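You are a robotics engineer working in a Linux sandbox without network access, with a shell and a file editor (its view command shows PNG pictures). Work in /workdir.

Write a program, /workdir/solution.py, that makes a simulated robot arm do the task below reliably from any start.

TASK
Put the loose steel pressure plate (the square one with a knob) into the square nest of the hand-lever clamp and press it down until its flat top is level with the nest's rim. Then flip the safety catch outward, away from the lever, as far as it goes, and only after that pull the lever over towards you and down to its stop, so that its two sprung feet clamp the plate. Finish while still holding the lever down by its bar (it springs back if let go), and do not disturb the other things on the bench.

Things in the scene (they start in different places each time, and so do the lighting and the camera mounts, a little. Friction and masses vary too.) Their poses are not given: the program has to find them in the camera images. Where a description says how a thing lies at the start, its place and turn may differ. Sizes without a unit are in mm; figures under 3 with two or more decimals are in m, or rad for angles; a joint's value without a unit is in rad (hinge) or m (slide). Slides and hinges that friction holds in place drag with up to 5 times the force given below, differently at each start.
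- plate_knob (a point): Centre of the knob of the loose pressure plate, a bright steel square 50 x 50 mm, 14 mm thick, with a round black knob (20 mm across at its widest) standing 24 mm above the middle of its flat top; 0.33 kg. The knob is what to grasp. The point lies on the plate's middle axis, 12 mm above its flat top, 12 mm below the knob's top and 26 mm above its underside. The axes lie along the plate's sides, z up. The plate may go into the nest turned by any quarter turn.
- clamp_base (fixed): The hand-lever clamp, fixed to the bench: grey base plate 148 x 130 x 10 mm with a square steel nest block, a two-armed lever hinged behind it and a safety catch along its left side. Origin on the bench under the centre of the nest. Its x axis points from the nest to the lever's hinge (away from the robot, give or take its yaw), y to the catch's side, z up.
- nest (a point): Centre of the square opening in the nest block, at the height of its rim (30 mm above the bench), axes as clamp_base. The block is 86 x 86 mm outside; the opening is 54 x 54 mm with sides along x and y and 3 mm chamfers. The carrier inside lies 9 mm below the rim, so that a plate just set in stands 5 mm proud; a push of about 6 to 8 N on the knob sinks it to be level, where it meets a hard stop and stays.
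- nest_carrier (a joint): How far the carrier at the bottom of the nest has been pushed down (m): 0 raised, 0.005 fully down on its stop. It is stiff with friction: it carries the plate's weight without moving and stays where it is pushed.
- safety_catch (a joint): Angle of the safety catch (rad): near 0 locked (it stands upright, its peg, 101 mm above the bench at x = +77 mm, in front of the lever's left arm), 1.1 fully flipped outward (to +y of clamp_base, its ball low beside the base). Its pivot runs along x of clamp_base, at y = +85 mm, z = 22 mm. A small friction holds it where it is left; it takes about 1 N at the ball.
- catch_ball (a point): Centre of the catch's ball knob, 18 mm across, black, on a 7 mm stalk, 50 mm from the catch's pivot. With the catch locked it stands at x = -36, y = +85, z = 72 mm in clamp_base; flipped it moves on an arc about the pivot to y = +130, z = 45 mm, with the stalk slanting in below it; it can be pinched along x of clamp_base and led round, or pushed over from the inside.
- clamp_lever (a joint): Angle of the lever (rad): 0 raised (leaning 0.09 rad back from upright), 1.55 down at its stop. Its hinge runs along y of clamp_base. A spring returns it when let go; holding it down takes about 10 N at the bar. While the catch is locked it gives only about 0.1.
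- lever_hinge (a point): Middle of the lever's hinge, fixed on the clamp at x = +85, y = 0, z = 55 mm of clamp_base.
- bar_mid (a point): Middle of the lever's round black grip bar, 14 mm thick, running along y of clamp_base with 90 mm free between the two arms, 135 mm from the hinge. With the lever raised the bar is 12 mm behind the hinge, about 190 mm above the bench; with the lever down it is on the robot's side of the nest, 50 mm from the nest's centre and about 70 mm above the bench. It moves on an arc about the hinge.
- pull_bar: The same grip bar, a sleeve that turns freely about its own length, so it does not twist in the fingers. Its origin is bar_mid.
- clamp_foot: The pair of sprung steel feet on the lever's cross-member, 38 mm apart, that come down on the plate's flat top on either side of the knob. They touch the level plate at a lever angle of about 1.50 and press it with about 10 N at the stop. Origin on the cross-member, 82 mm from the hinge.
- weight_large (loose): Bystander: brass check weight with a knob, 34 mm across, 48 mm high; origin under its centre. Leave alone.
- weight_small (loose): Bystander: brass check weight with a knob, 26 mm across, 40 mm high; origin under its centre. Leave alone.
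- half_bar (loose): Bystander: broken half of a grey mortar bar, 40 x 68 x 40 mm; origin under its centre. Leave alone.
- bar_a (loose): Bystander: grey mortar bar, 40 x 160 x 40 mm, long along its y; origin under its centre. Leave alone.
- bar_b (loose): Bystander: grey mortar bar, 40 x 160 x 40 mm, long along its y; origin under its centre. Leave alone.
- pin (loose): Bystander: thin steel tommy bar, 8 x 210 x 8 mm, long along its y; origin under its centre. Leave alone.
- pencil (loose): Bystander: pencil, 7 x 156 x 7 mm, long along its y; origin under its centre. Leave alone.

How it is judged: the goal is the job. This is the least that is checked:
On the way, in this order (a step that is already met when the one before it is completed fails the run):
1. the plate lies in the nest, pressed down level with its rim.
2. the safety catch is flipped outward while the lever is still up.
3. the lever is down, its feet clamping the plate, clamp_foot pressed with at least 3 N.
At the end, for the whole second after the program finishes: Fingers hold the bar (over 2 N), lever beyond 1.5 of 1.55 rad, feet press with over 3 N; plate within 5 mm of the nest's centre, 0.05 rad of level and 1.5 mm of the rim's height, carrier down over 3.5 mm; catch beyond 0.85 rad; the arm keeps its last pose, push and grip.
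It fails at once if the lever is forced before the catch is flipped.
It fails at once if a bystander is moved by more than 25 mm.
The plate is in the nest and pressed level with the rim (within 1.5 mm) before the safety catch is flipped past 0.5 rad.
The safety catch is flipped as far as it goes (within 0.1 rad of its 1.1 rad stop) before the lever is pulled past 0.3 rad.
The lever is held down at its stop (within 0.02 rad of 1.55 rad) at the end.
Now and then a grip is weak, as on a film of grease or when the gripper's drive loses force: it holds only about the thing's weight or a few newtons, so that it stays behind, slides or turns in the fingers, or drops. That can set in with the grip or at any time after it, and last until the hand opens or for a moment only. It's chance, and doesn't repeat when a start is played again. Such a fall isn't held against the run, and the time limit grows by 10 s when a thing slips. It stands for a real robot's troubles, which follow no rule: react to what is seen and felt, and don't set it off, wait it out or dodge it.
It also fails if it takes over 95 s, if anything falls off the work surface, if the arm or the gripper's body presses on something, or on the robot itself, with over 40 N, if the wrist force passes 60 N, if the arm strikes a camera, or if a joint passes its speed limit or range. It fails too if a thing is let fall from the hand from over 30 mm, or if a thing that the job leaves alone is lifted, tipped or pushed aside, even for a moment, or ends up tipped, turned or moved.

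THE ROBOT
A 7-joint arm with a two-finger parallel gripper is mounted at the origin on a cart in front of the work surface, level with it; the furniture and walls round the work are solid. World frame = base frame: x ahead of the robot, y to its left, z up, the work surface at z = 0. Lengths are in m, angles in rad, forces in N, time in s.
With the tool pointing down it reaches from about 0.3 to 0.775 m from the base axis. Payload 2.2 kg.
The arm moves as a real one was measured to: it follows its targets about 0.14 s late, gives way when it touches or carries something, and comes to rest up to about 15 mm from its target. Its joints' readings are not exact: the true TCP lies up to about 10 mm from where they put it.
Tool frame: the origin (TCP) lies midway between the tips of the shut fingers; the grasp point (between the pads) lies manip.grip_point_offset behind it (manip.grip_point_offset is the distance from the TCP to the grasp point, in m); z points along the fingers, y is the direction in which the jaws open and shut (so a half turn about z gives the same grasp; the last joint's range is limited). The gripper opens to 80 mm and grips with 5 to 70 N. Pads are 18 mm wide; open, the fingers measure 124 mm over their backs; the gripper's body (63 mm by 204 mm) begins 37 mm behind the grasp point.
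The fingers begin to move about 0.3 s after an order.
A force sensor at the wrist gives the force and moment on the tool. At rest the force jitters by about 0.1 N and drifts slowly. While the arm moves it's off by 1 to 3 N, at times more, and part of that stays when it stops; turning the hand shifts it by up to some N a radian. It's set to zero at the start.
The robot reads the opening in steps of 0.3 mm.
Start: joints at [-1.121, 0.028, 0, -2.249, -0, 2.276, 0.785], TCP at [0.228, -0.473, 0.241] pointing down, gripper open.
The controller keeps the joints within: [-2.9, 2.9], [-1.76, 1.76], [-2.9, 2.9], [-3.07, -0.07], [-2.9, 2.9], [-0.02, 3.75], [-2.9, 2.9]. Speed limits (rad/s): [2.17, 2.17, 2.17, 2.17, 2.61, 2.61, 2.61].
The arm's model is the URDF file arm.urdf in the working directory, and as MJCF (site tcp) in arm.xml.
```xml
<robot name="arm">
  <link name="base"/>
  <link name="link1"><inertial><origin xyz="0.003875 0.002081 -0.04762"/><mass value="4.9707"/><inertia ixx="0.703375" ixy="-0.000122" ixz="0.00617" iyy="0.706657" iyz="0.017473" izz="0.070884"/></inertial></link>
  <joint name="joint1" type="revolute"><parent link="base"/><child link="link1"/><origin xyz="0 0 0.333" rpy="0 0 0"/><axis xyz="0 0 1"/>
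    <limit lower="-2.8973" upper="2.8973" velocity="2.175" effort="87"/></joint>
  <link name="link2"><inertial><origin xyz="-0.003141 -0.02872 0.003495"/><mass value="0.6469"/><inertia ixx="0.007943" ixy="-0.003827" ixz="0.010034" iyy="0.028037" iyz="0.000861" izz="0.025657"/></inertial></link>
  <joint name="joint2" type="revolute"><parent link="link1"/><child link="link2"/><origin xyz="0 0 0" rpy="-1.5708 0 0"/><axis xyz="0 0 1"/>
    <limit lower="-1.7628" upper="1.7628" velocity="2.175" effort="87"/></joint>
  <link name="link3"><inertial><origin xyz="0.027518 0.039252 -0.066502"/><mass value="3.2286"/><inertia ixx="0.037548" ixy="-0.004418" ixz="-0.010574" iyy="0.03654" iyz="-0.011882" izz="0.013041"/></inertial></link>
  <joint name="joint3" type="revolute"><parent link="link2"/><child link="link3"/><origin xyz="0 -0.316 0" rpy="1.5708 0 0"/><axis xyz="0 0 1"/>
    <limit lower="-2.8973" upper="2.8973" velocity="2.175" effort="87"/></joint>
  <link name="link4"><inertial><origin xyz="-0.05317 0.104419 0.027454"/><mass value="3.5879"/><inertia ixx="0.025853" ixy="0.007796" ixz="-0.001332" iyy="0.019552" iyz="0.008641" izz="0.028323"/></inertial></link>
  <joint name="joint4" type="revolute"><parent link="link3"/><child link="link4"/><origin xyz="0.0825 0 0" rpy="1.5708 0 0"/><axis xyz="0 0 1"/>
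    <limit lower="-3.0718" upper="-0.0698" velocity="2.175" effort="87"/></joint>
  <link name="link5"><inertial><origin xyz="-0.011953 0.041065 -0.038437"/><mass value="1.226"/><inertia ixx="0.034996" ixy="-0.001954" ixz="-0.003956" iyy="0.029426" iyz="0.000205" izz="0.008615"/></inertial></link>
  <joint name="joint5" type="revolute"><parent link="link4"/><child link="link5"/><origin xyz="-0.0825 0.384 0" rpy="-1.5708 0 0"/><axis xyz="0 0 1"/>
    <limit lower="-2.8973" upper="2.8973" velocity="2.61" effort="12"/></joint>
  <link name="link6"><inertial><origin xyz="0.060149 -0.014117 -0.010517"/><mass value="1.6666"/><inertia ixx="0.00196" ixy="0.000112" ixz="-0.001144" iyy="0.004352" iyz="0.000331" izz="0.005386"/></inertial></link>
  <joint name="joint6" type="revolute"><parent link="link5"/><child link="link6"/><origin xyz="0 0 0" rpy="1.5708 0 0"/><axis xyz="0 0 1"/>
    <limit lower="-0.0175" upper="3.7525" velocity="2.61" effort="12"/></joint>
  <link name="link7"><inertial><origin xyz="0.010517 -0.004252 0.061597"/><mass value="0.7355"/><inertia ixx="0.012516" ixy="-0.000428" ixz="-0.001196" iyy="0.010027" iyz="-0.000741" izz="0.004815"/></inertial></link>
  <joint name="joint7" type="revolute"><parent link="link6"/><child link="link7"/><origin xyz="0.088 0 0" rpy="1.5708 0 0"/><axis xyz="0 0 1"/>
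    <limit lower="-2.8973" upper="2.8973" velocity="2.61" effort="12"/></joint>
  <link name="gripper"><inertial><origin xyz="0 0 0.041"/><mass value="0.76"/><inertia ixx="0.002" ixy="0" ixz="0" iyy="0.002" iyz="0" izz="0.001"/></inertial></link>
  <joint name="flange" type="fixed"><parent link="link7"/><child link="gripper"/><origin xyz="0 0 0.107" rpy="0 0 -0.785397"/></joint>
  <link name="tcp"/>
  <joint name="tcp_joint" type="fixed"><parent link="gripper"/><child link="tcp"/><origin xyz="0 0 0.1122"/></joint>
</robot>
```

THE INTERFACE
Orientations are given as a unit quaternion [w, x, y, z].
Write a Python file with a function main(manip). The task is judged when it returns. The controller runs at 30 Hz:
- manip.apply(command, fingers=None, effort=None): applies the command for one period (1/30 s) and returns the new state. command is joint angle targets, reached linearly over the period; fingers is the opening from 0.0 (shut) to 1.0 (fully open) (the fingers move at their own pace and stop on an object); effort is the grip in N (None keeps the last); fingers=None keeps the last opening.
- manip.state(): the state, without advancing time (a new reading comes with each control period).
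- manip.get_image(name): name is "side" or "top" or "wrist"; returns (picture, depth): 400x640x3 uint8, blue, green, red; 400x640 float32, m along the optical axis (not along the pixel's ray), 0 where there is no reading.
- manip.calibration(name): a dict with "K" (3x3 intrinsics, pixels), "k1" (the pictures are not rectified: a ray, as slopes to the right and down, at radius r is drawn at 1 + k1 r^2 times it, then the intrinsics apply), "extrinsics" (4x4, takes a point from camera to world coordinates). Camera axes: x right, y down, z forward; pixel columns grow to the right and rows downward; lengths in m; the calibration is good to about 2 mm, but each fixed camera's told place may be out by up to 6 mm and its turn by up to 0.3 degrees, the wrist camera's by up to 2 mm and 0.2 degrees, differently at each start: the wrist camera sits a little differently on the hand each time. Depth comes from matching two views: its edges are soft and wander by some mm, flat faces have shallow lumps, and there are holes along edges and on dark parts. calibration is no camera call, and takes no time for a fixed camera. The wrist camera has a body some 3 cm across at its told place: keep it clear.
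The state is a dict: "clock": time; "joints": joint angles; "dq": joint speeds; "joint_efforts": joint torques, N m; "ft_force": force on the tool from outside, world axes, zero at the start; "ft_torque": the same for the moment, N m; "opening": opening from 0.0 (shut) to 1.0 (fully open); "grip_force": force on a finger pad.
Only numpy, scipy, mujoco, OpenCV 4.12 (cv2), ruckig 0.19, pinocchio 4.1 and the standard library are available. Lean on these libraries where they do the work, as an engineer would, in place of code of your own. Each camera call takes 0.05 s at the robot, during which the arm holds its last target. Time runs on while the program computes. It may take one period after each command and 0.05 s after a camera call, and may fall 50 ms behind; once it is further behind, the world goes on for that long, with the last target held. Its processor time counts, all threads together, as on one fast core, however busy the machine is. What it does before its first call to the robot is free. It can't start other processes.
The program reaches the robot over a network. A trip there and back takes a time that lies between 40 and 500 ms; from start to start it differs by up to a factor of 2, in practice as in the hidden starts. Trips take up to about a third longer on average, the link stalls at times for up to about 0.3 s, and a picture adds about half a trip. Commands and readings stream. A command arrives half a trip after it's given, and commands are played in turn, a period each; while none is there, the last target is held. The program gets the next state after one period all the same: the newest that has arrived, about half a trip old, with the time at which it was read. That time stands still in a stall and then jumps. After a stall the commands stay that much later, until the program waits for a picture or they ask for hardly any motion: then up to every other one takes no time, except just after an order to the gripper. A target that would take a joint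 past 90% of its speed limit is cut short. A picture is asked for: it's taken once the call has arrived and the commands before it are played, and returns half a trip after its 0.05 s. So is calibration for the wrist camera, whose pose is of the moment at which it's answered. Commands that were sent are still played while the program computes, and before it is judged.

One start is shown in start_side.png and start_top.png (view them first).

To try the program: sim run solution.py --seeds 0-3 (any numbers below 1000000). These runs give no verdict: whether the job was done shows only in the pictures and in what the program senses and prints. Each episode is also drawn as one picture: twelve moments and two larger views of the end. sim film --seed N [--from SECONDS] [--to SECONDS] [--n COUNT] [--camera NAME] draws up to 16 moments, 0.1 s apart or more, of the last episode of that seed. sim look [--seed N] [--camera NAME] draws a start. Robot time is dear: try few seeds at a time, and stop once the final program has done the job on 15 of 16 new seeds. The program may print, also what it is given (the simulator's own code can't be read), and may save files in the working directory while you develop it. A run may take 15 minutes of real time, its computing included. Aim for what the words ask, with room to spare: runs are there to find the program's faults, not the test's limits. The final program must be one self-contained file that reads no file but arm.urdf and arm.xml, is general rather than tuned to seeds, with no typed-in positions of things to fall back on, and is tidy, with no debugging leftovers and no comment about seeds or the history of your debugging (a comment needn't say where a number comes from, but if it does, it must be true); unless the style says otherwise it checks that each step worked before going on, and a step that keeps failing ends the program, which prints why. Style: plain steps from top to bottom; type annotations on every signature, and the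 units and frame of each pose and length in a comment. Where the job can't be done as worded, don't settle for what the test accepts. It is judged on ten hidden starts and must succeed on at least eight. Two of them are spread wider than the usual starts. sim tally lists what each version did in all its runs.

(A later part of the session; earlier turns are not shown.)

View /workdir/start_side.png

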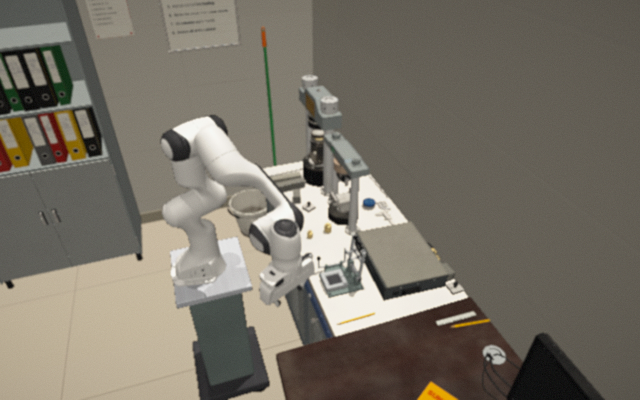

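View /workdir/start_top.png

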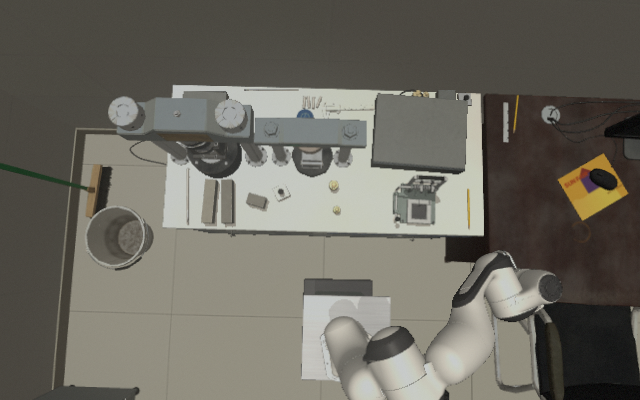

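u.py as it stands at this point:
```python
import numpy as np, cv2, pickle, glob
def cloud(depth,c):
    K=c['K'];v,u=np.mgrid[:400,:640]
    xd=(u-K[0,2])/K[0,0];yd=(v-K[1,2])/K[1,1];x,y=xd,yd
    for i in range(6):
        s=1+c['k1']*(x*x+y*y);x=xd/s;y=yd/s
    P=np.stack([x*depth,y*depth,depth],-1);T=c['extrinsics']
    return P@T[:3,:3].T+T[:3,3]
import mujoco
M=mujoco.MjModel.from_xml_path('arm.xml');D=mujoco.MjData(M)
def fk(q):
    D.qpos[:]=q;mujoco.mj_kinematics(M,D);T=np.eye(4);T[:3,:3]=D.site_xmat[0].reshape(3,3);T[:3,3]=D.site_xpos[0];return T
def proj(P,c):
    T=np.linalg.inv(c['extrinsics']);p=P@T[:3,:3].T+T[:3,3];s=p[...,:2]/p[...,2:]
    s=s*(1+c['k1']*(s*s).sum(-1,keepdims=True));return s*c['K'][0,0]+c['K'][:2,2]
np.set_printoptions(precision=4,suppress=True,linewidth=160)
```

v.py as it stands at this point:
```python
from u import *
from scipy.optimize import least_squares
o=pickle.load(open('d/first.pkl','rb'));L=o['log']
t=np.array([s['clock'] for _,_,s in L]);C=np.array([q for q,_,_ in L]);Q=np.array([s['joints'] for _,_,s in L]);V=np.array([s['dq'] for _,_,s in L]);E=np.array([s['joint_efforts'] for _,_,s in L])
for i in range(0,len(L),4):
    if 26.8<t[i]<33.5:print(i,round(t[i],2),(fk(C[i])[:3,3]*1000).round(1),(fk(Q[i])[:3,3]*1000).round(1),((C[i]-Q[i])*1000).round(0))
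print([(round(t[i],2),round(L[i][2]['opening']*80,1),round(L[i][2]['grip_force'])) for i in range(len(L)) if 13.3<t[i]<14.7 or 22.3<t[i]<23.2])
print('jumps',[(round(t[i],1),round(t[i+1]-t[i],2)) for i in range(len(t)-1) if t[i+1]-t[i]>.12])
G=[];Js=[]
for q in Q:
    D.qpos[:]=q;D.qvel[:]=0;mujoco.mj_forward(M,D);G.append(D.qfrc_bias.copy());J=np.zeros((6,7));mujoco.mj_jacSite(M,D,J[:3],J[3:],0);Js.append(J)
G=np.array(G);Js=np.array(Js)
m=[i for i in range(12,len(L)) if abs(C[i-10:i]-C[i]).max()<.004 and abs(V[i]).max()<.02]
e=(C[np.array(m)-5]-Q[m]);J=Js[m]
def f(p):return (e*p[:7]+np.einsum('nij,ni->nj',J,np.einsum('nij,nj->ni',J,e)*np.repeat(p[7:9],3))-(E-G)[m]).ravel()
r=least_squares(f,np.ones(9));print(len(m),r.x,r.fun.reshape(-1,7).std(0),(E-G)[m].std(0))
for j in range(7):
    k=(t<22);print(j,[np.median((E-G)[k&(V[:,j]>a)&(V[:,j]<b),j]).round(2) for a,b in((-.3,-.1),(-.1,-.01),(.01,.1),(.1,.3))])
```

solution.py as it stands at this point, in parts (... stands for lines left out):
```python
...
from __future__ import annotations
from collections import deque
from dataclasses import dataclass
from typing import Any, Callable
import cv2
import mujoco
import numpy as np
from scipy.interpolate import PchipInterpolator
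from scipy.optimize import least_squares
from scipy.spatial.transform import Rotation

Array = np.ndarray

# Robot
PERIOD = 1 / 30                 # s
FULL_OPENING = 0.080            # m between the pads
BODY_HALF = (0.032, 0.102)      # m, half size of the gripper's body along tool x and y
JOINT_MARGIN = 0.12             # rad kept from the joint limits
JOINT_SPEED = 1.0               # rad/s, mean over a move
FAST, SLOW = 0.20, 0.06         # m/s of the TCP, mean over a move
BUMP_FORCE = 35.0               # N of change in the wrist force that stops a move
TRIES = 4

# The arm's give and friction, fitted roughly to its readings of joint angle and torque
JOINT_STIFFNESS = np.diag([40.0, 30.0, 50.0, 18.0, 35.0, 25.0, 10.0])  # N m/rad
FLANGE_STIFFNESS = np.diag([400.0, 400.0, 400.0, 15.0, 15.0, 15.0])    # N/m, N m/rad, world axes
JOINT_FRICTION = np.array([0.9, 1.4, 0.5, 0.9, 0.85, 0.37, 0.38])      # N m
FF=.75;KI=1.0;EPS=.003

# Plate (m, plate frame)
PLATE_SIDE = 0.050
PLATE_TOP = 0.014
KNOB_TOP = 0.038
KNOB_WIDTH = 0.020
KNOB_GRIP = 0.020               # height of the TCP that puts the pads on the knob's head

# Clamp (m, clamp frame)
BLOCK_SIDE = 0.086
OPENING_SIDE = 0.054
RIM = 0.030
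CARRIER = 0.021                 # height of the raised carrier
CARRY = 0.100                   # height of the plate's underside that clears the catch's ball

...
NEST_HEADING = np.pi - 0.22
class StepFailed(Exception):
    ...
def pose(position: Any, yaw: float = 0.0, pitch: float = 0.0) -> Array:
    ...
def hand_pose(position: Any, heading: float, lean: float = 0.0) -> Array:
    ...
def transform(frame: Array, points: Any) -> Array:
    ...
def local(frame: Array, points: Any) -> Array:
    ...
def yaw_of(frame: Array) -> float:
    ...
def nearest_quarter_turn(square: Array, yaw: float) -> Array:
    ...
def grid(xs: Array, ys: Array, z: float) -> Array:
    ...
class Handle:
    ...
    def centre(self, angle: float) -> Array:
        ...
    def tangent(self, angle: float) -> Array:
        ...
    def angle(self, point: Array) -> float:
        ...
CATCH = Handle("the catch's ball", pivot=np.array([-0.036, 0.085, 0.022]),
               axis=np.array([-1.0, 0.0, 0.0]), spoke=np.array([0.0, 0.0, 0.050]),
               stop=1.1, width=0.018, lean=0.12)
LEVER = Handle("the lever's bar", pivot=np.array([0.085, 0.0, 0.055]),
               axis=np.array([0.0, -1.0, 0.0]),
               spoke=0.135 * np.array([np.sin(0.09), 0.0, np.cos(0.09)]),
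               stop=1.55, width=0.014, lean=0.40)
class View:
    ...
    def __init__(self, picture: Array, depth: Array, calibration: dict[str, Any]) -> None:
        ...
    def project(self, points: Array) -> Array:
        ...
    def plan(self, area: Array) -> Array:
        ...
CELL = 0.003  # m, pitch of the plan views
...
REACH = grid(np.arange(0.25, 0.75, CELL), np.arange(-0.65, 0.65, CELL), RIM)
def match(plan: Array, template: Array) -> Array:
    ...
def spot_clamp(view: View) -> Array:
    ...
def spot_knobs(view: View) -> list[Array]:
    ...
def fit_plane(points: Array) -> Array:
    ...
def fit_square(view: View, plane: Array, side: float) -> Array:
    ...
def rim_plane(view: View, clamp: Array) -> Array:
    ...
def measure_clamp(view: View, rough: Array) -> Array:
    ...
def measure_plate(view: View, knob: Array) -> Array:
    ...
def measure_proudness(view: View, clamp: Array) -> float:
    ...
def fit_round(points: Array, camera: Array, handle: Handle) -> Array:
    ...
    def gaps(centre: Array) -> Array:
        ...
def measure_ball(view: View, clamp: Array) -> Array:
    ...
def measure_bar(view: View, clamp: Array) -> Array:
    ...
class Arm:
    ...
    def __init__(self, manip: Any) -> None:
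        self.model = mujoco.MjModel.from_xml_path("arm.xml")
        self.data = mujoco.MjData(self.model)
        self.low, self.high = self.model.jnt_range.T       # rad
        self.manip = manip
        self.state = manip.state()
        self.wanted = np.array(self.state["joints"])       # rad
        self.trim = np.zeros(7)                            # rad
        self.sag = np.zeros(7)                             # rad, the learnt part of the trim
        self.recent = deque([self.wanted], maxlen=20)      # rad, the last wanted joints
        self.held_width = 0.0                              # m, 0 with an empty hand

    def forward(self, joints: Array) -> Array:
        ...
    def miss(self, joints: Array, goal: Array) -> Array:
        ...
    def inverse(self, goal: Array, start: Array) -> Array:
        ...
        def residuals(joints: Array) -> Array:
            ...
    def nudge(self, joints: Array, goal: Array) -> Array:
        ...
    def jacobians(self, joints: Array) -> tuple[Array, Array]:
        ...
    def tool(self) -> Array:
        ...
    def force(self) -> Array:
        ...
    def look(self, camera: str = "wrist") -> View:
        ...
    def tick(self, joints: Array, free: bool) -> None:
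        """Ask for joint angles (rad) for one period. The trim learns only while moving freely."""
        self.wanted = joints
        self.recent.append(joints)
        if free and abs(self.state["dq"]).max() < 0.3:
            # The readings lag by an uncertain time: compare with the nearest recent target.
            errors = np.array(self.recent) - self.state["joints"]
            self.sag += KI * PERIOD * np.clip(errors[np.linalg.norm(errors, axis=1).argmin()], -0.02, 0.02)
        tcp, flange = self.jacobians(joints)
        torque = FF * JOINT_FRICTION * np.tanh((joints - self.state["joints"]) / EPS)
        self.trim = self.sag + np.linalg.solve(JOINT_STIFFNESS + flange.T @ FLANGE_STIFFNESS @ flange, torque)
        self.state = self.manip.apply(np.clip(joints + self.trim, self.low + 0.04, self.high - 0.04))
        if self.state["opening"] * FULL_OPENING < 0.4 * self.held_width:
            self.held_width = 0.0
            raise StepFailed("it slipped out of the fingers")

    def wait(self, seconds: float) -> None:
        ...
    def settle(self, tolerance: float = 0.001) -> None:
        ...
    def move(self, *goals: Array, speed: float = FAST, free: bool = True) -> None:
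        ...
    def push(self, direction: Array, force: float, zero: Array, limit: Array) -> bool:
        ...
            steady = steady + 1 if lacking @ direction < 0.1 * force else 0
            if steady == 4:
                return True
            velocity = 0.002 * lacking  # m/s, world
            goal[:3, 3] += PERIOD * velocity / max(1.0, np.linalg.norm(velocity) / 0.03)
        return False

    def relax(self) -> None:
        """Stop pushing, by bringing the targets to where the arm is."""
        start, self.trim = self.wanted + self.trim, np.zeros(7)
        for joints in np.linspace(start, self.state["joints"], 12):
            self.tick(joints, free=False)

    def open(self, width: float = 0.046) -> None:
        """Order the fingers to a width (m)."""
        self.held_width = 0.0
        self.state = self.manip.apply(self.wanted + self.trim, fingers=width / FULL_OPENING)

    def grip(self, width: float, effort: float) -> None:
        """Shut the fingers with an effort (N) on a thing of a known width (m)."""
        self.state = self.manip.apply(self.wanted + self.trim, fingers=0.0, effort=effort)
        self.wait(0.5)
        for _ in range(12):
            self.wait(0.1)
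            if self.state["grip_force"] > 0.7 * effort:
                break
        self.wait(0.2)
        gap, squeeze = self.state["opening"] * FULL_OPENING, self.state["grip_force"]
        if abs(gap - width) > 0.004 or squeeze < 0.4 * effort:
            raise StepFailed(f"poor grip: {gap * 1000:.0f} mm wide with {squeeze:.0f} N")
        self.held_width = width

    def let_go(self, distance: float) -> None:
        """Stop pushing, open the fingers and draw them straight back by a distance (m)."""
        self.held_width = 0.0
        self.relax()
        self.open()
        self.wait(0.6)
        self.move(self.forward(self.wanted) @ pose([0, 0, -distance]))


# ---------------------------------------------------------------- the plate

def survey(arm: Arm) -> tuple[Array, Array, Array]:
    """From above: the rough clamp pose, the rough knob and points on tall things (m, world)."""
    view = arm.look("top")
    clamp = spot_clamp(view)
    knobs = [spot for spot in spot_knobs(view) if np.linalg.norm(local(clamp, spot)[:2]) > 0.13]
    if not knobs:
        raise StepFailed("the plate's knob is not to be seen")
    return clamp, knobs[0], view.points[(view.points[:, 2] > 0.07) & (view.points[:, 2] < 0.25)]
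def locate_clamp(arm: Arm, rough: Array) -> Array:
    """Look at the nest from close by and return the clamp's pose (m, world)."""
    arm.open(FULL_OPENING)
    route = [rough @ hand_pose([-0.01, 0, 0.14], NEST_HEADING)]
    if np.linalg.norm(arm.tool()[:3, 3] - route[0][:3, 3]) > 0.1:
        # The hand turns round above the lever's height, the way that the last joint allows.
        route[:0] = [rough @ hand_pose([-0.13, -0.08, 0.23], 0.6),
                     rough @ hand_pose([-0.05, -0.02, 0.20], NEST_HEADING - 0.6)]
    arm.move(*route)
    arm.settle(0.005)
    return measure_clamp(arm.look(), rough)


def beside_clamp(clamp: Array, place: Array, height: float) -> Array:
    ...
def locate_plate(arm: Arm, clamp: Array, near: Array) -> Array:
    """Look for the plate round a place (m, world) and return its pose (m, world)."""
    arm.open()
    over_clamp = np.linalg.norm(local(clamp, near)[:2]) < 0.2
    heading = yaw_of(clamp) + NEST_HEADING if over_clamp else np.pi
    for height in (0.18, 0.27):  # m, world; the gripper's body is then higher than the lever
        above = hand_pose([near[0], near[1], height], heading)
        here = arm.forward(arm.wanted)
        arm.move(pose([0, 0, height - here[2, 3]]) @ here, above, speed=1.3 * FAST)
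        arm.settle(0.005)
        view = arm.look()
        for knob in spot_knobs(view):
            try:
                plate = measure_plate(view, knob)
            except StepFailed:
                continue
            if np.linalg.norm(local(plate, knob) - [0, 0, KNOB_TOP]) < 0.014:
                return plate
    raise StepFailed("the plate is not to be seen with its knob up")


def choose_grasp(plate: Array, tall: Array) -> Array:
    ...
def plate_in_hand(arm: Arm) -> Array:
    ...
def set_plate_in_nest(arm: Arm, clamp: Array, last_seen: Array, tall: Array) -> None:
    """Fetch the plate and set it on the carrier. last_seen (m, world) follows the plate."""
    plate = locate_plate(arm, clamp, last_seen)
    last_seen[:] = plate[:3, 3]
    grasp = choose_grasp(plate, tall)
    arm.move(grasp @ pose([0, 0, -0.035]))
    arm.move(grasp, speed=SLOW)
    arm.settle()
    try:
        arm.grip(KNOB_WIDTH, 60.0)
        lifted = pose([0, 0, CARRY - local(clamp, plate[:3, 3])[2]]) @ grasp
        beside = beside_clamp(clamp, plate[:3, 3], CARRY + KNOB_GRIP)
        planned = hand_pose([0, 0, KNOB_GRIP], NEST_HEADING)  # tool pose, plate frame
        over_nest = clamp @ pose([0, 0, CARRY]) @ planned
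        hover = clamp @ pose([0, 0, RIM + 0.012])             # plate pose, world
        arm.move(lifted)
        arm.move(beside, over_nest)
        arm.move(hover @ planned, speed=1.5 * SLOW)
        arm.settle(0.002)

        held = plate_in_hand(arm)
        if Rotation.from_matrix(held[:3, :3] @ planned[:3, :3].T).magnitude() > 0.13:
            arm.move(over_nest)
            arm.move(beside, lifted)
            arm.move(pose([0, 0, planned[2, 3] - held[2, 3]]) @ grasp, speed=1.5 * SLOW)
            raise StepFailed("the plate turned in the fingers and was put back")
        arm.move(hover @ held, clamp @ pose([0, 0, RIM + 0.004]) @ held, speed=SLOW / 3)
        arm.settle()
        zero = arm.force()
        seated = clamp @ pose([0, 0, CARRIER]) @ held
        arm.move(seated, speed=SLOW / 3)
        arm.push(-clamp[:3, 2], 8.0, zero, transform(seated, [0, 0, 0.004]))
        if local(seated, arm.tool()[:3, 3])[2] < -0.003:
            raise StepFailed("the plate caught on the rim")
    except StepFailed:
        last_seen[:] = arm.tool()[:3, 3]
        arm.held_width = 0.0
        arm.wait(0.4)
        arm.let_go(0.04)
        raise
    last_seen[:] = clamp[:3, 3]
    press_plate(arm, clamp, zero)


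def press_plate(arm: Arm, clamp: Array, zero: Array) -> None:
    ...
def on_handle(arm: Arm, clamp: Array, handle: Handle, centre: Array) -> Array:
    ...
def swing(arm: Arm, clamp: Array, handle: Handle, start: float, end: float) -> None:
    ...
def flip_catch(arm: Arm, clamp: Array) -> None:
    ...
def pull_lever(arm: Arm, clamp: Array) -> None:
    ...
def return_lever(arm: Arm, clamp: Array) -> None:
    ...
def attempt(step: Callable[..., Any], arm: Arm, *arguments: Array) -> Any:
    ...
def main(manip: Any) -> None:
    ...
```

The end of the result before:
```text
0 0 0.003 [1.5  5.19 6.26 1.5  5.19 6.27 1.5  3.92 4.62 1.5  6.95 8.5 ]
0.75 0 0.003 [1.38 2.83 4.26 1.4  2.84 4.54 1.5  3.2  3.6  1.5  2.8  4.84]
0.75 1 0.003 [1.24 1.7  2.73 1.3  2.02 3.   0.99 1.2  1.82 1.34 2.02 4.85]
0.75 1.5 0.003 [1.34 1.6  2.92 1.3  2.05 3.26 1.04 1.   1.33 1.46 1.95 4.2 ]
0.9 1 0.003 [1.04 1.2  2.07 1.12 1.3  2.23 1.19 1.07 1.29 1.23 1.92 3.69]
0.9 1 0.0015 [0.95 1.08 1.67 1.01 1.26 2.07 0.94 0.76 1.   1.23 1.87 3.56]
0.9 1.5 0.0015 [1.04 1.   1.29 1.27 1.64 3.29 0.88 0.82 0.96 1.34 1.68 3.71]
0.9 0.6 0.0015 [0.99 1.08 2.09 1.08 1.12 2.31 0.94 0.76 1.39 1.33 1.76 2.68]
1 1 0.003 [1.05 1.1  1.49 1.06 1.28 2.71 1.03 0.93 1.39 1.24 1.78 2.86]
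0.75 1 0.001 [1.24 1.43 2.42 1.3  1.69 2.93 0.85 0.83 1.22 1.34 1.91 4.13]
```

```bash
cd /workdir; cat > ed.py <<'E'
s=open('solution.py').read()
def rep(a,b):
    global s
    assert s.count(a)==1,a
    s=s.replace(a,b)
def between(a,b,c):
    global s
    i=s.index(a);j=s.index(b,i);s=s[:i]+c+s[j:]
def save():open('solution.py','w').write(s)
E
python - <<'E'
from ed import *
rep('FF=.75;KI=1.0;EPS=.003\n','JOINT_BIAS = np.array([0.0, -0.9, 0.0, 0.15, 0.0, 0.0, 0.0])           # N m\n')
rep('KI * PERIOD','0.8 * PERIOD')
rep('''        torque = FF * JOINT_FRICTION * np.tanh((joints - self.state["joints"]) / EPS)
''','''        # A little less than the whole friction is made up for, so that the arm does not hunt.
        friction = 0.9 * JOINT_FRICTION * np.tanh((joints - self.state["joints"]) / 0.0015)
        torque = friction + JOINT_BIAS + self.held_weight * tcp[2]
''')
rep('''# m, 0 with an empty hand
''','''# m, 0 with an empty hand
        self.held_weight = 0.0                             # N
''')
rep('''            self.held_width = 0.0
            raise''','''            self.held_width = self.held_weight = 0.0
            raise''')
between('    def relax(','# ---------------------------------------------------------------- the plate','''    def relax(self) -> None:
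        """Stop pushing, by bringing the targets to where the arm is."""
        for joints in np.linspace(self.wanted, self.state["joints"], 12):
            self.tick(joints, free=False)

    def fingers(self, width: float, effort: float | None = None) -> None:
        """Order the fingers to a width (m), with an effort (N)."""
        self.held_width = self.held_weight = 0.0
        self.state = self.manip.apply(self.target, fingers=width / FULL_OPENING, effort=effort)

    def grip(self, width: float, effort: float, weight: float = 0.0) -> None:
        """Shut the fingers with an effort (N) on a thing of known width (m) and weight (N)."""
        for _ in range(2):
            self.fingers(0.0, effort)
            self.wait(0.5)
            for _ in range(8):
                self.wait(0.1)
                if self.state["grip_force"] > 0.7 * effort:
                    break
            self.wait(0.1)
            gap, squeeze = self.state["opening"] * FULL_OPENING, self.state["grip_force"]
            if abs(gap - width) < 0.005 and squeeze > 0.7 * effort:
                self.held_width, self.held_weight = width, weight
                return
            print(f"{self.state['clock']:.1f} s, poor grip: {gap * 1000:.0f} mm wide with {squeeze:.0f} N.")
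            self.fingers(APPROACH_OPENING)
            self.wait(0.7)
        raise StepFailed("the fingers get no firm hold")

    def let_go(self, distance: float) -> None:
        """Stop pushing, open the fingers and draw them straight back by a distance (m)."""
        self.held_width = self.held_weight = 0.0
        self.relax()
        self.fingers(APPROACH_OPENING)
        self.wait(0.5)
        self.move(self.forward(self.wanted) @ pose([0, 0, -distance]))


''')
rep('self.trim = np.zeros(7)                            # rad','self.target = self.wanted                          # rad, as sent: wanted plus trim')
rep('self.trim = self.sag +','trim = self.sag +')
rep('''        self.state = self.manip.apply(np.clip(joints + self.trim, self.low + 0.04, self.high - 0.04))
''','''        self.target = np.clip(joints + trim, self.low + 0.04, self.high - 0.04)
        self.state = self.manip.apply(self.target)
''')
rep('arm.open(FULL_OPENING)','arm.fingers(FULL_OPENING)');rep('arm.open()','arm.fingers(APPROACH_OPENING)')
rep('BODY_HALF =','APPROACH_OPENING = 0.046        # m between the pads on the way to and from a grip\nBODY_HALF =')
rep('''# Clamp (m''','''PLATE_WEIGHT = 3.2              # N

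# Clamp (m''');rep("head\n\nPLATE_W","head\nPLATE_W")
rep('arm.grip(KNOB_WIDTH, 60.0)','arm.grip(KNOB_WIDTH, 60.0, PLATE_WEIGHT)')
save()
E
cat > v.py <<'E'
from u import *
from solution import *
import sys
o=pickle.load(open(sys.argv[1],'rb'));V=[View(i['im'],i['d'],i['c']) for i in o['ims']];C=measure_clamp(V[1],spot_clamp(V[0]))
for k,v in enumerate(V[1:]):
    try:
        pl=rim_plane(v,C);z=-local(pl,transform(C,[0,0,RIM]))[2];print(k,'dz',z.round(4),end=' ')
        c=np.linalg.inv(C)@nearest_quarter_turn(fit_square(v,pl,BLOCK_SIDE),yaw_of(C))@pose([0,0,-RIM]);print(c[:3,3],c[:3,2],yaw_of(c))
    except StepFailed as e:print(k,e)
for q,_,s in o['log'][-100::4]:print(round(s['clock'],2),local(C,fk(s['joints'])[:3,3]),s['ft_force'].round(1))
E
python v.py d/first.pkl; sh go 1-2; cat d/r_310188.txt d/r_296460.txt;python v.py d/r_310188.pkl | head -10
```

```text
0 dz 0.0 [-0.0001 -0.0001  0.    ] [-0.0026  0.0007  1.    ] -0.014986587296468859
1 too little of a flat face is to be seen
2 too little of a flat face is to be seen
3 dz 0.0025 [-0.0021  0.0009  0.0025] [ 0.0007 -0.0007  1.    ] -0.026519396788901178
4 dz 0.0005 [ 0.0003 -0.0011  0.0005] [-0.0023  0.001   1.    ] -0.007095147781772818
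5 dz -0.0004 [-0.0007  0.0001 -0.0004] [-0.002  -0.0006  1.    ] -0.01937122459951424
6 dz -0.001 [-0.0016  0.0005 -0.001 ] [-0.0015 -0.0003  1.    ] -0.03288727220327516
7 dz -0.0001 [-0.0002  0.0001 -0.0001] [-0.0015  0.0009  1.    ] 0.004868625551524187
8 dz 0.0007 [0.0019 0.0021 0.0007] [-0.0001 -0.0051  1.    ] 0.008162321884899286
9 dz -0.0001 9 a face measures [0.013 0.08 ] m, not 0.086 m square
10 dz 0.0009 [ 0.0009 -0.0021  0.0009] [ 0.0004 -0.0049  1.    ] 0.0017633626135990044
11 dz -0.0008 11 a face measures [0.046 0.046] m, not 0.086 m square
78.85 [-0.0428  0.0019  0.0802] [ -6.7 -13.4  -0.2]
78.88 [-0.0431  0.002   0.0791] [ -6.6 -13.4   0.1]
78.88 [-0.0431  0.002   0.0791] [ -6.6 -13.4   0.1]
79.26 [-0.0451  0.002   0.0703] [ -7.3 -13.4   0.3]
79.39 [-0.0452  0.0021  0.0697] [ -7.2 -13.7   0.4]
79.46 [-0.0454  0.0021  0.069 ] [ -7.5 -13.4   0.4]
79.65 [-0.0458  0.0021  0.0666] [ -7.7 -13.1   1.1]
79.79 [-0.046   0.0021  0.0654] [ -8.2 -13.5   2.8]
79.92 [-0.0462  0.0021  0.0643] [ -8.5 -12.9   3.9]
80.06 [-0.0463  0.0021  0.0632] [ -8.6 -12.8   4.7]
80.19 [-0.0465  0.0021  0.0617] [ -9.  -12.5   6. ]
80.33 [-0.0467  0.0021  0.0601] [-10.2 -11.4   9.9]
80.46 [-0.0467  0.0021  0.0599] [ -9.4 -11.8  10.9]
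80.59 [-0.0468  0.0021  0.0596] [-10.1 -11.5  12.7]
80.72 [-0.0468  0.0021  0.0594] [-10.  -11.7  13.9]
80.86 [-0.0468  0.0021  0.0593] [ -9.9 -11.7  15.2]
80.99 [-0.0469  0.0021  0.0591] [ -9.7 -12.1  15.9]
81.12 [-0.0469  0.0021  0.059 ] [ -9.8 -12.2  16.3]
81.26 [-0.0469  0.0021  0.059 ] [ -9.4 -12.4  17. ]
81.39 [-0.0469  0.0022  0.0589] [ -9.  -12.5  17.1]
81.53 [-0.0469  0.0022  0.0588] [ -8.8 -12.9  16.8]
81.65 [-0.0469  0.0022  0.0587] [ -8.6 -13.3  17.9]
81.79 [-0.047   0.0022  0.0587] [ -8.5 -13.2  17.9]
81.92 [-0.047   0.0022  0.0586] [ -8.  -13.4  18.1]
82.44 [-0.047   0.0023  0.0585] [ -7.5 -13.7  18.6]
seed 1: ran (46.14 s, 0.05 s of it while the program computed)
  peaks (forces smoothed over 0.04 s; joint_speed as a share of its limit): {'wrist_N': 21.34, 'joint_speed': 0.56}
  printed:
    The plate is 0.1 mm above the rim.
    The catch is at 1.13 rad.
    The lever is at 1.57 rad, held with 20 N.
    log d/r_310188.pkl
seed 2: ran (63.93 s, 0.05 s of it while the program computed)
  peaks (forces smoothed over 0.04 s; joint_speed as a share of its limit): {'wrist_N': 7.78, 'joint_speed': 0.56}
  printed:
    22.3 s, set plate in nest: the plate caught on the rim.
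    35.9 s, set plate in nest: the plate caught on the rim.
    49.4 s, set plate in nest: the plate caught on the rim.
    62.5 s, set plate in nest: the plate caught on the rim.
    Giving up: 'set plate in nest' failed 4 times.
    log d/r_296460.pkl
seed 1 drawn, picture: /workdir/pics/film_9_1.png
seed 2 drawn, picture: /workdir/pics/film_9_2.png
2 run
  0.2-  3.9 move    [ 470.6 -151.4  144.1] miss [ 3.6  0.2 -4.1 -0.1  0.7 45.9] F [-9.4  3.7 -0.9] open 79.9 grip 0 None
  3.9-  4.3 settle  [ 474.5 -150.5  139.3] miss [-0.3 -0.7  0.7 -0.2 -0.1  2.2] F [-8.9  3.5  0.2] open 79.9 grip 0 None
   measure_clamp (array([ 0.4924, -0.1598,  0.0054]), array([-0.0157,  0.0073,  0.9999]), 0.289)
  4.6-  6.2 move    [471.5 130.5 182.3] miss [ 3.2 24.6 -2.3 -1.6  4.8 -5.8] F [-9.7  5.7  0.7] open 45.9 grip 0 None
  6.2-  6.7 settle  [475.4 153.7 179.3] miss [-0.6  1.4  0.7  0.3  0.3  2. ] F [-9.2  3.3  0.5] open 45.9 grip 0 None
   measure_plate (array([0.4857, 0.1492, 0.0059]), array([-0.0231, -0.0058,  0.9997]), 0.308)
  6.7-  7.8 move    [480.8 147.7  80.8] miss [  3.6   1.2 -19.9   0.3   0.   17.4] F [-9.7  3.8 -0.2] open 45.9 grip 0 None
  7.8-  8.7 move    [484.7 148.1  32.7] miss [ 0.5  1.  -6.8  1.2  1.1  1.2] F [-9.3  3.1 -0.4] open 45.9 grip 0 None
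  8.7-  9.1 settle  [485.7 148.8  25.1] miss [-0.5  0.3  0.8  1.4 -1.1  0.6] F [-9.2  3.1  0.1] open 45.9 grip 0 None
  9.1-  9.9 grip    [485.8 149.3  25.4] miss [-0.6 -0.2  0.5  0.7 -0.6 -0. ] F [-9.5  3.2 -0.2] open 18.0 grip 60 None
  9.9- 10.7 move    [491.3 150.8 103.1] miss [-6.1 -1.7 20.   0.7 -0.8  0.7] F [-9.2  2.9 -1.7] open 18.0 grip 60 None
 10.7- 12.5 move    [ 485.5 -149.9  127.2] miss [ 5.  -9.  -1.8  4.1  1.6  0.2] F [-9.4  2.7 -1.8] open 18.0 grip 60 None
 12.5- 13.4 move    [ 489.5 -157.8   75.6] miss [ 1.9 -1.6 -8.2  0.1 -0.4 -4. ] F [-9.4  3.1 -3.2] open 18.0 grip 60 None
 13.4- 13.9 settle  [ 492.  -158.5   65.7] miss [-0.6 -0.8  1.7 -0.4 -0.7 -3.7] F [-9.   3.2 -2.8] open 18.0 grip 60 None
   measure_plate (array([ 0.4899, -0.1602,  0.0462]), array([-0.0109,  0.0101,  0.9999]), 0.292)
   plate_in_hand (array([0.003 , 0.0005, 0.0203]), array([ 0.0058,  0.0013, -1.    ]), 2.922)
 14.2- 15.0 move    [ 493.9 -157.9   64.7] miss [ 0.3 -0.2 -4.9 -0.   0.8  2.1] F [-9.   2.9 -2.5] open 18.0 grip 60 None
 15.0- 15.3 settle  [ 494.  -158.    60.1] miss [ 0.2 -0.2 -0.3 -0.7 -1.1  1.7] F [-9.1  3.2 -2.9] open 18.0 grip 60 None
 15.3- 16.2 move    [ 494.2 -157.9   50.5] miss [ 0.2 -0.3 -3.7 -0.4  0.   0.7] F [-9.5  3.2 -2.8] open 18.0 grip 60 None
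 16.2- 17.2 push    [ 494.5 -158.3   46.5] miss [-3.2  0.9 -8.4  0.5  2.4  1.3] F [-13.5   4.5   9.3] open 18.0 grip 60 True
 17.2- 19.1 push    [ 494.5 -158.2   41.2] miss [-11.5   3.6 -25.8   8.2  26.6   1.6] F [-13.6   5.1  20.8] open 18.0 grip 60 True
   measure_proudness 0.00018491084862577633
 19.1- 19.7 relax   [ 494.7 -158.2   41.4] miss [-0.2  0.  -0.2  1.4  4.4 -0. ] F [-13.2   4.5  12.9] open 18.0 grip 60 None
 20.3- 20.9 move    [ 496.8 -158.8   95.1] miss [-6.   1.6 26.  -1.8 -4.5 -0.4] F [-9.1  3.1 -0.1] open 45.9 grip 0 None
 20.9- 21.7 settle  [ 489.7 -156.7  119.9] miss [ 1.  -0.5  1.2 -1.  -2.  -0.3] F [-9.1  3.3  0.2] open 45.9 grip 0 None
   measure_proudness 0.00012098976965252108
 21.7- 23.5 move    [429.5 -82.1 125.1] miss [ -4.4   2.8   2.   10.5  -4.4 -75.8] F [-7.2  9.6 -0.3] open 45.9 grip 0 None
 23.5- 23.9 settle  [424.8 -79.  126.4] miss [ 0.3 -0.2  0.7  0.3 -1.9 -5.5] F [-6.7  9.7 -0.1] open 45.9 grip 0 None
   measure_ball [-0.0341  0.0928  0.0724]
 23.9- 25.4 move    [432.2 -80.2  72.3] miss [ 1.1  0.4 -4.7 -0.8 -0.7  1.1] F [-6.8  9.6  0. ] open 45.9 grip 0 None
 25.4- 26.3 settle  [434.2 -80.1  66.4] miss [-0.9  0.2  1.2 -0.1 -1.8  0.5] F [-6.4  9.8  0.1] open 45.9 grip 0 None
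 26.3- 27.2 grip    [434.  -80.1  66.7] miss [-0.7  0.3  1.   0.  -1.4  0.5] F [-4.5  9.  -2.6] open 16.6 grip 30 None
 27.2- 28.2 move    [426.5 -51.   52.5] miss [ -3.3   6.4 -12.    0.8  15.6   3.3] F [-7.4  8.2  4.1] open 16.6 grip 30 None
 28.2- 30.9 push    [423.9 -41.   38.5] miss [-11.    9.1 -14.7   9.5  34.7  10.1] F [-5.7  5.6  9.3] open 16.6 grip 30 True
 30.9- 31.3 relax   [424.  -41.1  38.5] miss [-0.1  0.1 -0.1  0.7  1.4  0.6] F [-7.4  7.1  9. ] open 16.6 grip 30 None
 31.8- 32.4 move    [425.  -41.4  66.2] miss [-9.3 -0.4 21.6 -2.7 -3.7 -6.6] F [-6.7 10.2 -0.6] open 45.9 grip 0 None
 32.4- 32.9 settle  [415.7 -42.3  90. ] miss [-0.   0.5 -2.2 -1.4  1.2 -1.2] F [-6.9  9.9  0.1] open 45.9 grip 0 None
   measure_ball [-0.0341  0.1328  0.0443]
 32.9- 34.8 move    [ 544.4 -125.1  232.9] miss [24.  -9.5 -3.7 -5.  15.3  2.3] F [-7.6  8.7 -0.7] open 45.9 grip 0 None
 34.8- 35.2 settle  [ 569.9 -134.2  224.7] miss [-1.4 -0.3  4.5  0.9 -2.4 -0.7] F [-7.5  9.3 -0.8] open 45.9 grip 0 None
   measure_bar [0.0967 0.     0.1905]
 35.2- 36.4 move    [ 581.5 -130.6  192.9] miss [ 4.   0.6 -3.9 -0.  -2.3  1. ] F [-7.5  9.  -0.7] open 45.9 grip 0 None
 36.4- 37.1 settle  [ 586.1 -130.2  187.7] miss [-0.6  0.2  1.4  0.6 -1.6  0.8] F [-7.7  9.3 -0.5] open 45.9 grip 0 None
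 37.1- 38.1 grip    [ 586.2 -130.2  188.1] miss [-0.7  0.2  0.9  0.1 -0.7  1.4] F [-6.6  9.1 -1.9] open 13.0 grip 70 None
 38.1- 41.9 move    [ 447.  -170.1   73.7] miss [ 0.6 -2.2 -6.1  5.6 -4.   0.4] F [-9.6 10.8  1.7] open 13.0 grip 70 None
 41.9- 44.3 push    [ 445.6 -170.3   64.5] miss [-18.    2.6 -34.6 -65.6  28.7 217.6] F [-8.  11.5 19.4] open 14.3 grip 86 True
   measure_bar [-0.0515  0.      0.0676]
  0.2-  3.6 move    [ 467.4 -244.1  143.3] miss [ 3.8 -1.6 -3.3 -0.3  0.2 42. ] F [-3.6  0.3 -0.1] open 79.9 grip 0 None
  3.6-  4.0 settle  [ 471.7 -244.9  139.1] miss [-0.5 -0.9  0.9 -0.3  0.1  1.6] F [-3.9  0.3  0.1] open 79.9 grip 0 None
   measure_clamp (array([ 0.4811, -0.2506,  0.0064]), array([-0.0148,  0.0073,  0.9999]), -0.217)
  4.2-  6.4 move    [514.4 185.8 182.9] miss [ 7.8 19.1 -2.9 -4.5  7.7 22.2] F [-4.1  0.5 -0.1] open 45.9 grip 0 None
  6.4-  6.9 settle  [523.3 203.8 178.3] miss [-1.1  1.   1.7  1.3 -0.3  1.7] F [-3.4 -0.6  0.3] open 45.9 grip 0 None
   measure_plate (array([0.5238, 0.2046, 0.0074]), array([-0.0168, -0.0115,  0.9998]), 1.007)
  6.9-  8.1 move    [521.4 202.4  73.5] miss [  1.4   1.5 -11.1   7.    0.7 -98.9] F [-3.7  1.2  0.2] open 45.9 grip 0 None
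  8.1-  9.0 move    [523.1 202.4  35. ] miss [ 0.3  1.9 -7.6  3.   1.3 -2.1] F [-4.4  1.2 -0.3] open 45.9 grip 0 None
  9.0-  9.9 settle  [524.1 203.7  27.1] miss [-0.7  0.6  0.3  2.7 -0.1 -2.5] F [-4.1  1.2 -0. ] open 45.9 grip 0 None
  9.9- 10.7 grip    [524.  203.9  27.1] miss [-0.6  0.5  0.3  2.4  0.1 -2.5] F [-3.9  1.2 -0.5] open 18.0 grip 60 None
 10.7- 11.5 move    [528.7 206.2 104. ] miss [-5.3 -1.9 19.7  0.2 -0.1 -0.3] F [-3.6  1.5 -2.1] open 18.0 grip 60 None
 11.5- 14.0 move    [ 477.8 -242.2  127.2] miss [ 1.6 -7.5 -0.8  1.6  0.7  1.3] F [-4.2 -0.2 -3.1] open 18.0 grip 60 None
 14.0- 14.9 move    [ 478.9 -247.1   75.9] miss [ 1.3 -3.  -7.5 -0.5 -0.8 -0.7] F [-4.   0.8 -3.6] open 18.0 grip 60 None
 14.9- 15.8 settle  [ 481.7 -248.8   68. ] miss [-1.4 -1.3  0.5  0.5  0.9 -0.2] F [-4.   0.7 -2.9] open 18.0 grip 60 None
   measure_plate (array([ 0.4798, -0.248 ,  0.0467]), array([-0.0155,  0.0064,  0.9999]), 1.314)
   plate_in_hand (array([ 0.0023, -0.0005,  0.0212]), array([ 0.0004, -0.0013, -1.    ]), 2.961)
 16.0- 16.8 move    [ 483.  -249.9   67.9] miss [-0.5 -1.3 -6.3 -1.3 -0.4  1.8] F [-4.   0.1 -3. ] open 18.0 grip 60 None
 16.8- 18.3 settle  [ 482.5 -250.3   62.3] miss [-0.  -0.8 -0.7 -1.1 -0.5  1.7] F [-3.9  0.4 -3. ] open 18.0 grip 60 None
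 18.3- 19.3 move    [ 483.9 -251.4   56.4] miss [-1.2  0.1 -7.7  1.4  4.1  1.4] F [-4.5  0.5 -0.6] open 18.0 grip 60 None
 19.3- 20.5 push    [ 484.3 -252.    55.1] miss [ -4.6   1.9 -12.4   4.2   9.3   1.7] F [-6.1  1.2  5.2] open 18.0 grip 60 True
 20.9- 21.3 relax   [ 483.7 -251.9   54.5] miss [ 0.2 -0.1  0.2 -0.1 -0.3  0. ] F [-6.1  1.   6.8] open 18.0 grip 60 None
 21.9- 22.3 move    [ 484.1 -252.2   62.5] miss [-1.2  0.8 32.2 -1.8 -3.7  0.2] F [-3.9  0.2 -0.3] open 45.9 grip 0 None
 22.4- 23.0 move    [ 482.9 -251.6  166.3] miss [  1.4  -0.5  13.7  30.6  55.4 -38.1] F [-5.   0.1  0.6] open 45.9 grip 0 None
 23.0- 23.7 settle  [ 483.5 -251.9  177.4] miss [ 0.9 -0.2  2.6 -1.2 -3.2 -6.3] F [-4.   0.3 -0.2] open 45.9 grip 0 None
   measure_plate (array([ 0.4875, -0.2531,  0.0328]), array([-0.2117,  0.0547,  0.9758]), 1.385)
 23.7- 24.7 move    [ 476.6 -253.4  105.1] miss [ -0.8   3.4 -18.6 -26.5 -27.5   1.7] F [-5.  -0.4 -1.1] open 45.9 grip 0 None
 24.7- 25.6 move    [ 480.  -252.6   60.5] miss [ 3.2  0.6 -8.2 -0.9  2.   1.4] F [-4.2  0.2 -0.3] open 45.9 grip 0 None
 25.6- 27.1 settle  [ 483.9 -252.7   51.8] miss [-0.6  0.7  0.6  0.6  0.8 -0.4] F [-4.3  0.1 -0.4] open 45.9 grip 0 None
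 27.1- 27.9 grip    [ 483.8 -252.5   51.9] miss [-0.6  0.5  0.5  0.5  0.7 -0.5] F [-4.3  0.2  0.1] open 18.0 grip 60 None
 27.9- 28.5 move    [ 489.1 -252.5  101.4] miss [-5.8  0.5 24.7 -4.9  3.7 -4.1] F [-3.4  0.8 -2.5] open 18.0 grip 60 None
 28.5- 29.1 move    [ 479.5 -247.4  129.8] miss [ -0.1  -2.2  -3.4   3.2  40.1 -14.7] F [-3.9  0.3 -2.9] open 18.0 grip 60 None
 29.1- 30.0 move    [ 478.7 -248.3   82.1] miss [  1.5  -1.8 -13.7  -0.    3.2  -1.7] F [-4.1  0.1 -3.5] open 18.0 grip 60 None
 30.0- 30.6 settle  [ 481.4 -250.2   66.9] miss [-1.1  0.1  1.6 -0.3  0.9 -0.9] F [-4.   0.3 -3.1] open 18.0 grip 60 None
   measure_plate (array([ 0.4788, -0.2488,  0.0477]), array([-0.0166, -0.0027,  0.9999]), 1.32)
   plate_in_hand (array([ 0.0032, -0.0008,  0.0202]), array([ 0.0017, -0.0099, -0.9999]), 2.956)
 30.9- 31.7 move    [ 483.1 -251.8   65.4] miss [ 0.2  0.1 -4.8  0.7  0.4  3.2] F [-3.7  0.2 -2.9] open 18.0 grip 60 None
 31.7- 32.0 settle  [ 482.9 -251.6   60.7] miss [ 0.4 -0.  -0.1 -0.1 -0.9  3.1] F [-4.1  0.5 -3.3] open 18.0 grip 60 None
 32.0- 32.9 move    [ 483.8 -252.1   55.2] miss [-0.3  0.4 -7.6  1.7  2.1  2. ] F [-5.4  0.7  0.4] open 18.0 grip 60 None
 32.9- 34.1 push    [ 484.7 -252.7   54.3] miss [ -3.8   1.8 -11.6   4.6   8.2   2.2] F [-5.9  1.5  5.3] open 18.0 grip 60 True
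 34.5- 34.9 relax   [ 484.2 -252.5   53.8] miss [ 0.2 -0.1  0.2 -0.2 -0.4  0. ] F [-6.   1.   5.7] open 18.0 grip 60 None
 35.4- 35.9 move    [ 484.8 -252.9   63.7] miss [-1.3  1.1 30.3 -1.6 -3.9  0.2] F [-3.9  0.9 -1. ] open 45.9 grip 0 None
 35.9- 36.6 move    [ 482.6 -252.2  169.6] miss [  2.1  -0.5  10.4  39.   46.9 -33.2] F [-4.   0.9  1.1] open 45.9 grip 0 None
 36.6- 37.2 settle  [ 483.4 -253.   177.4] miss [ 1.3  0.3  2.6  0.9 -5.4 -5.5] F [-3.9  0.4 -0.4] open 45.9 grip 0 None
   measure_plate (array([ 0.4868, -0.2529,  0.0325]), array([-0.2147,  0.0569,  0.975 ]), 1.383)
 37.2- 38.3 move    [ 482.5 -252.1  132.8] miss [ -7.5   2.4 -46.7 -52.3 -73.9   2. ] F [-5.1 -0.3 -0.5] open 45.9 grip 0 None
 38.3- 39.1 move    [ 477.2 -251.1   72. ] miss [  5.4  -0.6 -20.   -2.3   3.9   1.8] F [-4.   0.1 -0.5] open 45.9 grip 0 None
 39.1- 40.6 settle  [ 483.4 -252.2   51.6] miss [-0.8  0.4  0.5 -0.   0.8  0.6] F [-4.4  0.3 -0.5] open 45.9 grip 0 None
 40.6- 41.4 grip    [ 483.3 -252.1   51.6] miss [-0.7  0.4  0.4  0.   0.7  0.7] F [-4.4  0.2 -0.3] open 18.0 grip 60 None
 41.4- 42.1 move    [ 488.7 -252.3  102.6] miss [-6.1  0.6 23.4 -4.   1.3 -5.6] F [-4.8  0.9 -3.3] open 18.0 grip 60 None
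 42.1- 42.7 move    [ 480.9 -248.5  130.4] miss [-1.6 -1.1 -3.9  1.6 21.2 -9.7] F [-3.8 -0.3 -3. ] open 18.0 grip 60 None
 42.7- 43.6 move    [ 479.1 -248.4   76.4] miss [ 1.1 -1.7 -8.  -0.4  1.9 -2.1] F [-4.2  0.2 -3.5] open 18.0 grip 60 None
 43.6- 44.1 settle  [ 481.5 -250.    66.9] miss [-1.3 -0.1  1.5 -0.3  1.1 -1.4] F [-4.   0.6 -3.2] open 18.0 grip 60 None
   measure_plate (array([ 0.4792, -0.2488,  0.0478]), array([-0.0222,  0.0013,  0.9998]), 1.319)
   plate_in_hand (array([ 0.0031, -0.0008,  0.0202]), array([-0.0044, -0.0074, -1.    ]), 2.957)
 44.4- 45.2 move    [ 483.3 -251.8   65.6] miss [-0.2  0.1 -4.9 -0.3 -1.3  2.9] F [-4.5  0.5 -3. ] open 18.0 grip 60 None
 45.2- 45.5 settle  [ 483.  -251.5   60.8] miss [ 0.2 -0.1 -0.1 -0.2 -0.8  2.8] F [-4.   0.5 -3.4] open 18.0 grip 60 None
 45.5- 46.4 move    [ 484.  -252.1   55.2] miss [-0.6  0.4 -7.5  2.2  2.9  1.6] F [-4.5  0.7 -0.1] open 18.0 grip 60 None
 46.4- 47.5 push    [ 484.9 -252.7   54.4] miss [ -3.9   1.9 -11.9   4.6   7.9   1.8] F [-5.9  1.3  5. ] open 18.0 grip 60 True
 48.0- 48.4 relax   [ 484.3 -252.6   53.8] miss [ 0.2 -0.1  0.1 -0.1 -0.3  0. ] F [-6.1  1.2  6.1] open 18.0 grip 60 None
 48.9- 49.4 move    [ 485.3 -253.2   69.2] miss [-1.5  1.3 24.8 -1.6 -4.3  0.3] F [-4.1  0.6 -0.7] open 45.9 grip 0 None
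 49.4- 50.0 move    [ 482.4 -252.2  172. ] miss [  2.5  -0.5   8.   34.5  40.6 -35.1] F [-4.4  0.1  1.2] open 45.9 grip 0 None
 50.0- 50.6 settle  [ 483.7 -253.2  177.4] miss [ 1.2  0.4  2.6  1.7 -4.2 -5.9] F [-3.8  0.1 -0.3] open 45.9 grip 0 None
   measure_plate (array([ 0.4871, -0.2531,  0.0324]), array([-0.2219,  0.0523,  0.9737]), 1.405)
 50.6- 51.7 move    [ 475.1 -252.3   98.9] miss [ -0.3   2.1 -12.9 -24.3 -21.7   2.6] F [-4.4  0.9 -0.7] open 45.9 grip 0 None
 51.7- 52.6 move    [ 479.8 -251.8   60. ] miss [ 2.9 -0.3 -8.1 -0.9  1.4  0.1] F [-4.3  0.7 -0.4] open 45.9 grip 0 None
 52.6- 54.0 settle  [ 483.3 -252.6   51.4] miss [-0.7  0.5  0.5 -0.1  0.4  0.6] F [-4.2  0.5 -0.4] open 45.9 grip 0 None
 54.0- 54.8 grip    [ 483.3 -252.3   51.5] miss [-0.6  0.3  0.4 -0.3  0.4  0.7] F [-4.3  0.6 -0.3] open 18.0 grip 60 None
 54.8- 55.4 move    [ 488.6 -252.9  102.6] miss [-6.   0.8 23.4 -3.2  1.4 -5.9] F [-3.7  0.7 -3.7] open 18.0 grip 60 None
 55.4- 56.0 move    [ 481.1 -248.5  130.5] miss [ -1.8  -1.1  -4.    0.7  22.3 -13.1] F [-4.2  0.1 -3.3] open 18.0 grip 60 None
 56.0- 56.9 move    [ 479.  -248.3   76.3] miss [ 1.2 -1.8 -7.9 -0.9  2.1 -2.3] F [-3.9  0.9 -3.8] open 18.0 grip 60 None
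 56.9- 57.3 settle  [ 481.2 -249.4   66.9] miss [-0.9 -0.7  1.6 -1.1  0.8 -1.7] F [-3.8  0.4 -3.2] open 18.0 grip 60 None
   measure_plate (array([ 0.479 , -0.2478,  0.0477]), array([-0.0166,  0.0078,  0.9998]), 1.309)
   plate_in_hand (array([ 0.0032, -0.0011,  0.0202]), array([-0.0005,  0.001 , -1.    ]), 2.967)
 57.6- 58.4 move    [ 483.6 -251.6   65.4] miss [-0.4 -0.3 -4.7 -0.4 -0.7  2. ] F [-3.9  0.1 -2.9] open 18.0 grip 60 None
 58.4- 58.7 settle  [ 483.1 -251.3   60.6] miss [ 0.1 -0.6  0.1 -0.4 -0.7  1.9] F [-4.   0.9 -3.2] open 18.0 grip 60 None
 58.7- 59.6 move    [ 484.7 -252.3   55.1] miss [-1.3  0.2 -7.4  2.3  4.2  1.2] F [-4.7  0.7  0.4] open 18.0 grip 60 None
 59.6- 60.7 push    [ 484.7 -252.9   54.1] miss [ -4.    1.3 -11.6   4.3   7.9   0.6] F [-5.9  1.7  5. ] open 18.0 grip 60 True
 61.1- 61.5 relax   [ 484.3 -252.7   53.7] miss [ 0.2 -0.1  0.2 -0.2 -0.3  0.1] F [-6.2  1.6  6. ] open 18.0 grip 60 None
 62.1- 62.5 move    [ 485.3 -253.2   68.7] miss [-1.8  0.8 25.1 -2.2 -3.9 -0. ] F [-4.   0.5 -0.5] open 45.9 grip 0 None
0 dz 0.0003 [-0.      0.0001  0.0003] [-0.0007 -0.0009  1.    ] 0.005006333425897711
1 too little of a flat face is to be seen
2 dz 0.0004 [-0.0006  0.0003  0.0004] [-0.0017 -0.0004  1.    ] -0.02918751891579412
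3 dz -0.0004 [-0.0018  0.0005 -0.0004] [-0.0017 -0.0005  1.    ] -0.05252590328680708
4 dz 0.0003 [-0.0004  0.0002  0.0003] [0.0006 0.0021 1.    ] -0.007279140790545686
5 dz 0.0009 [0.0003 0.0028 0.0009] [-0.0007 -0.0002  1.    ] 0.009690248129612864
6 dz -0.0007 6 a face measures [0.065 0.015] m, not 0.086 m square
7 dz 0.0012 [-0.0017 -0.0001  0.0012] [-0.0025  0.002   1.    ] -0.02371076606203643
8 dz -0.0274 8 a face measures [0.134 0.009] m, not 0.086 m square
41.18 [-0.037   0.0024  0.0974] [-8.2 10.2  1.5]
```

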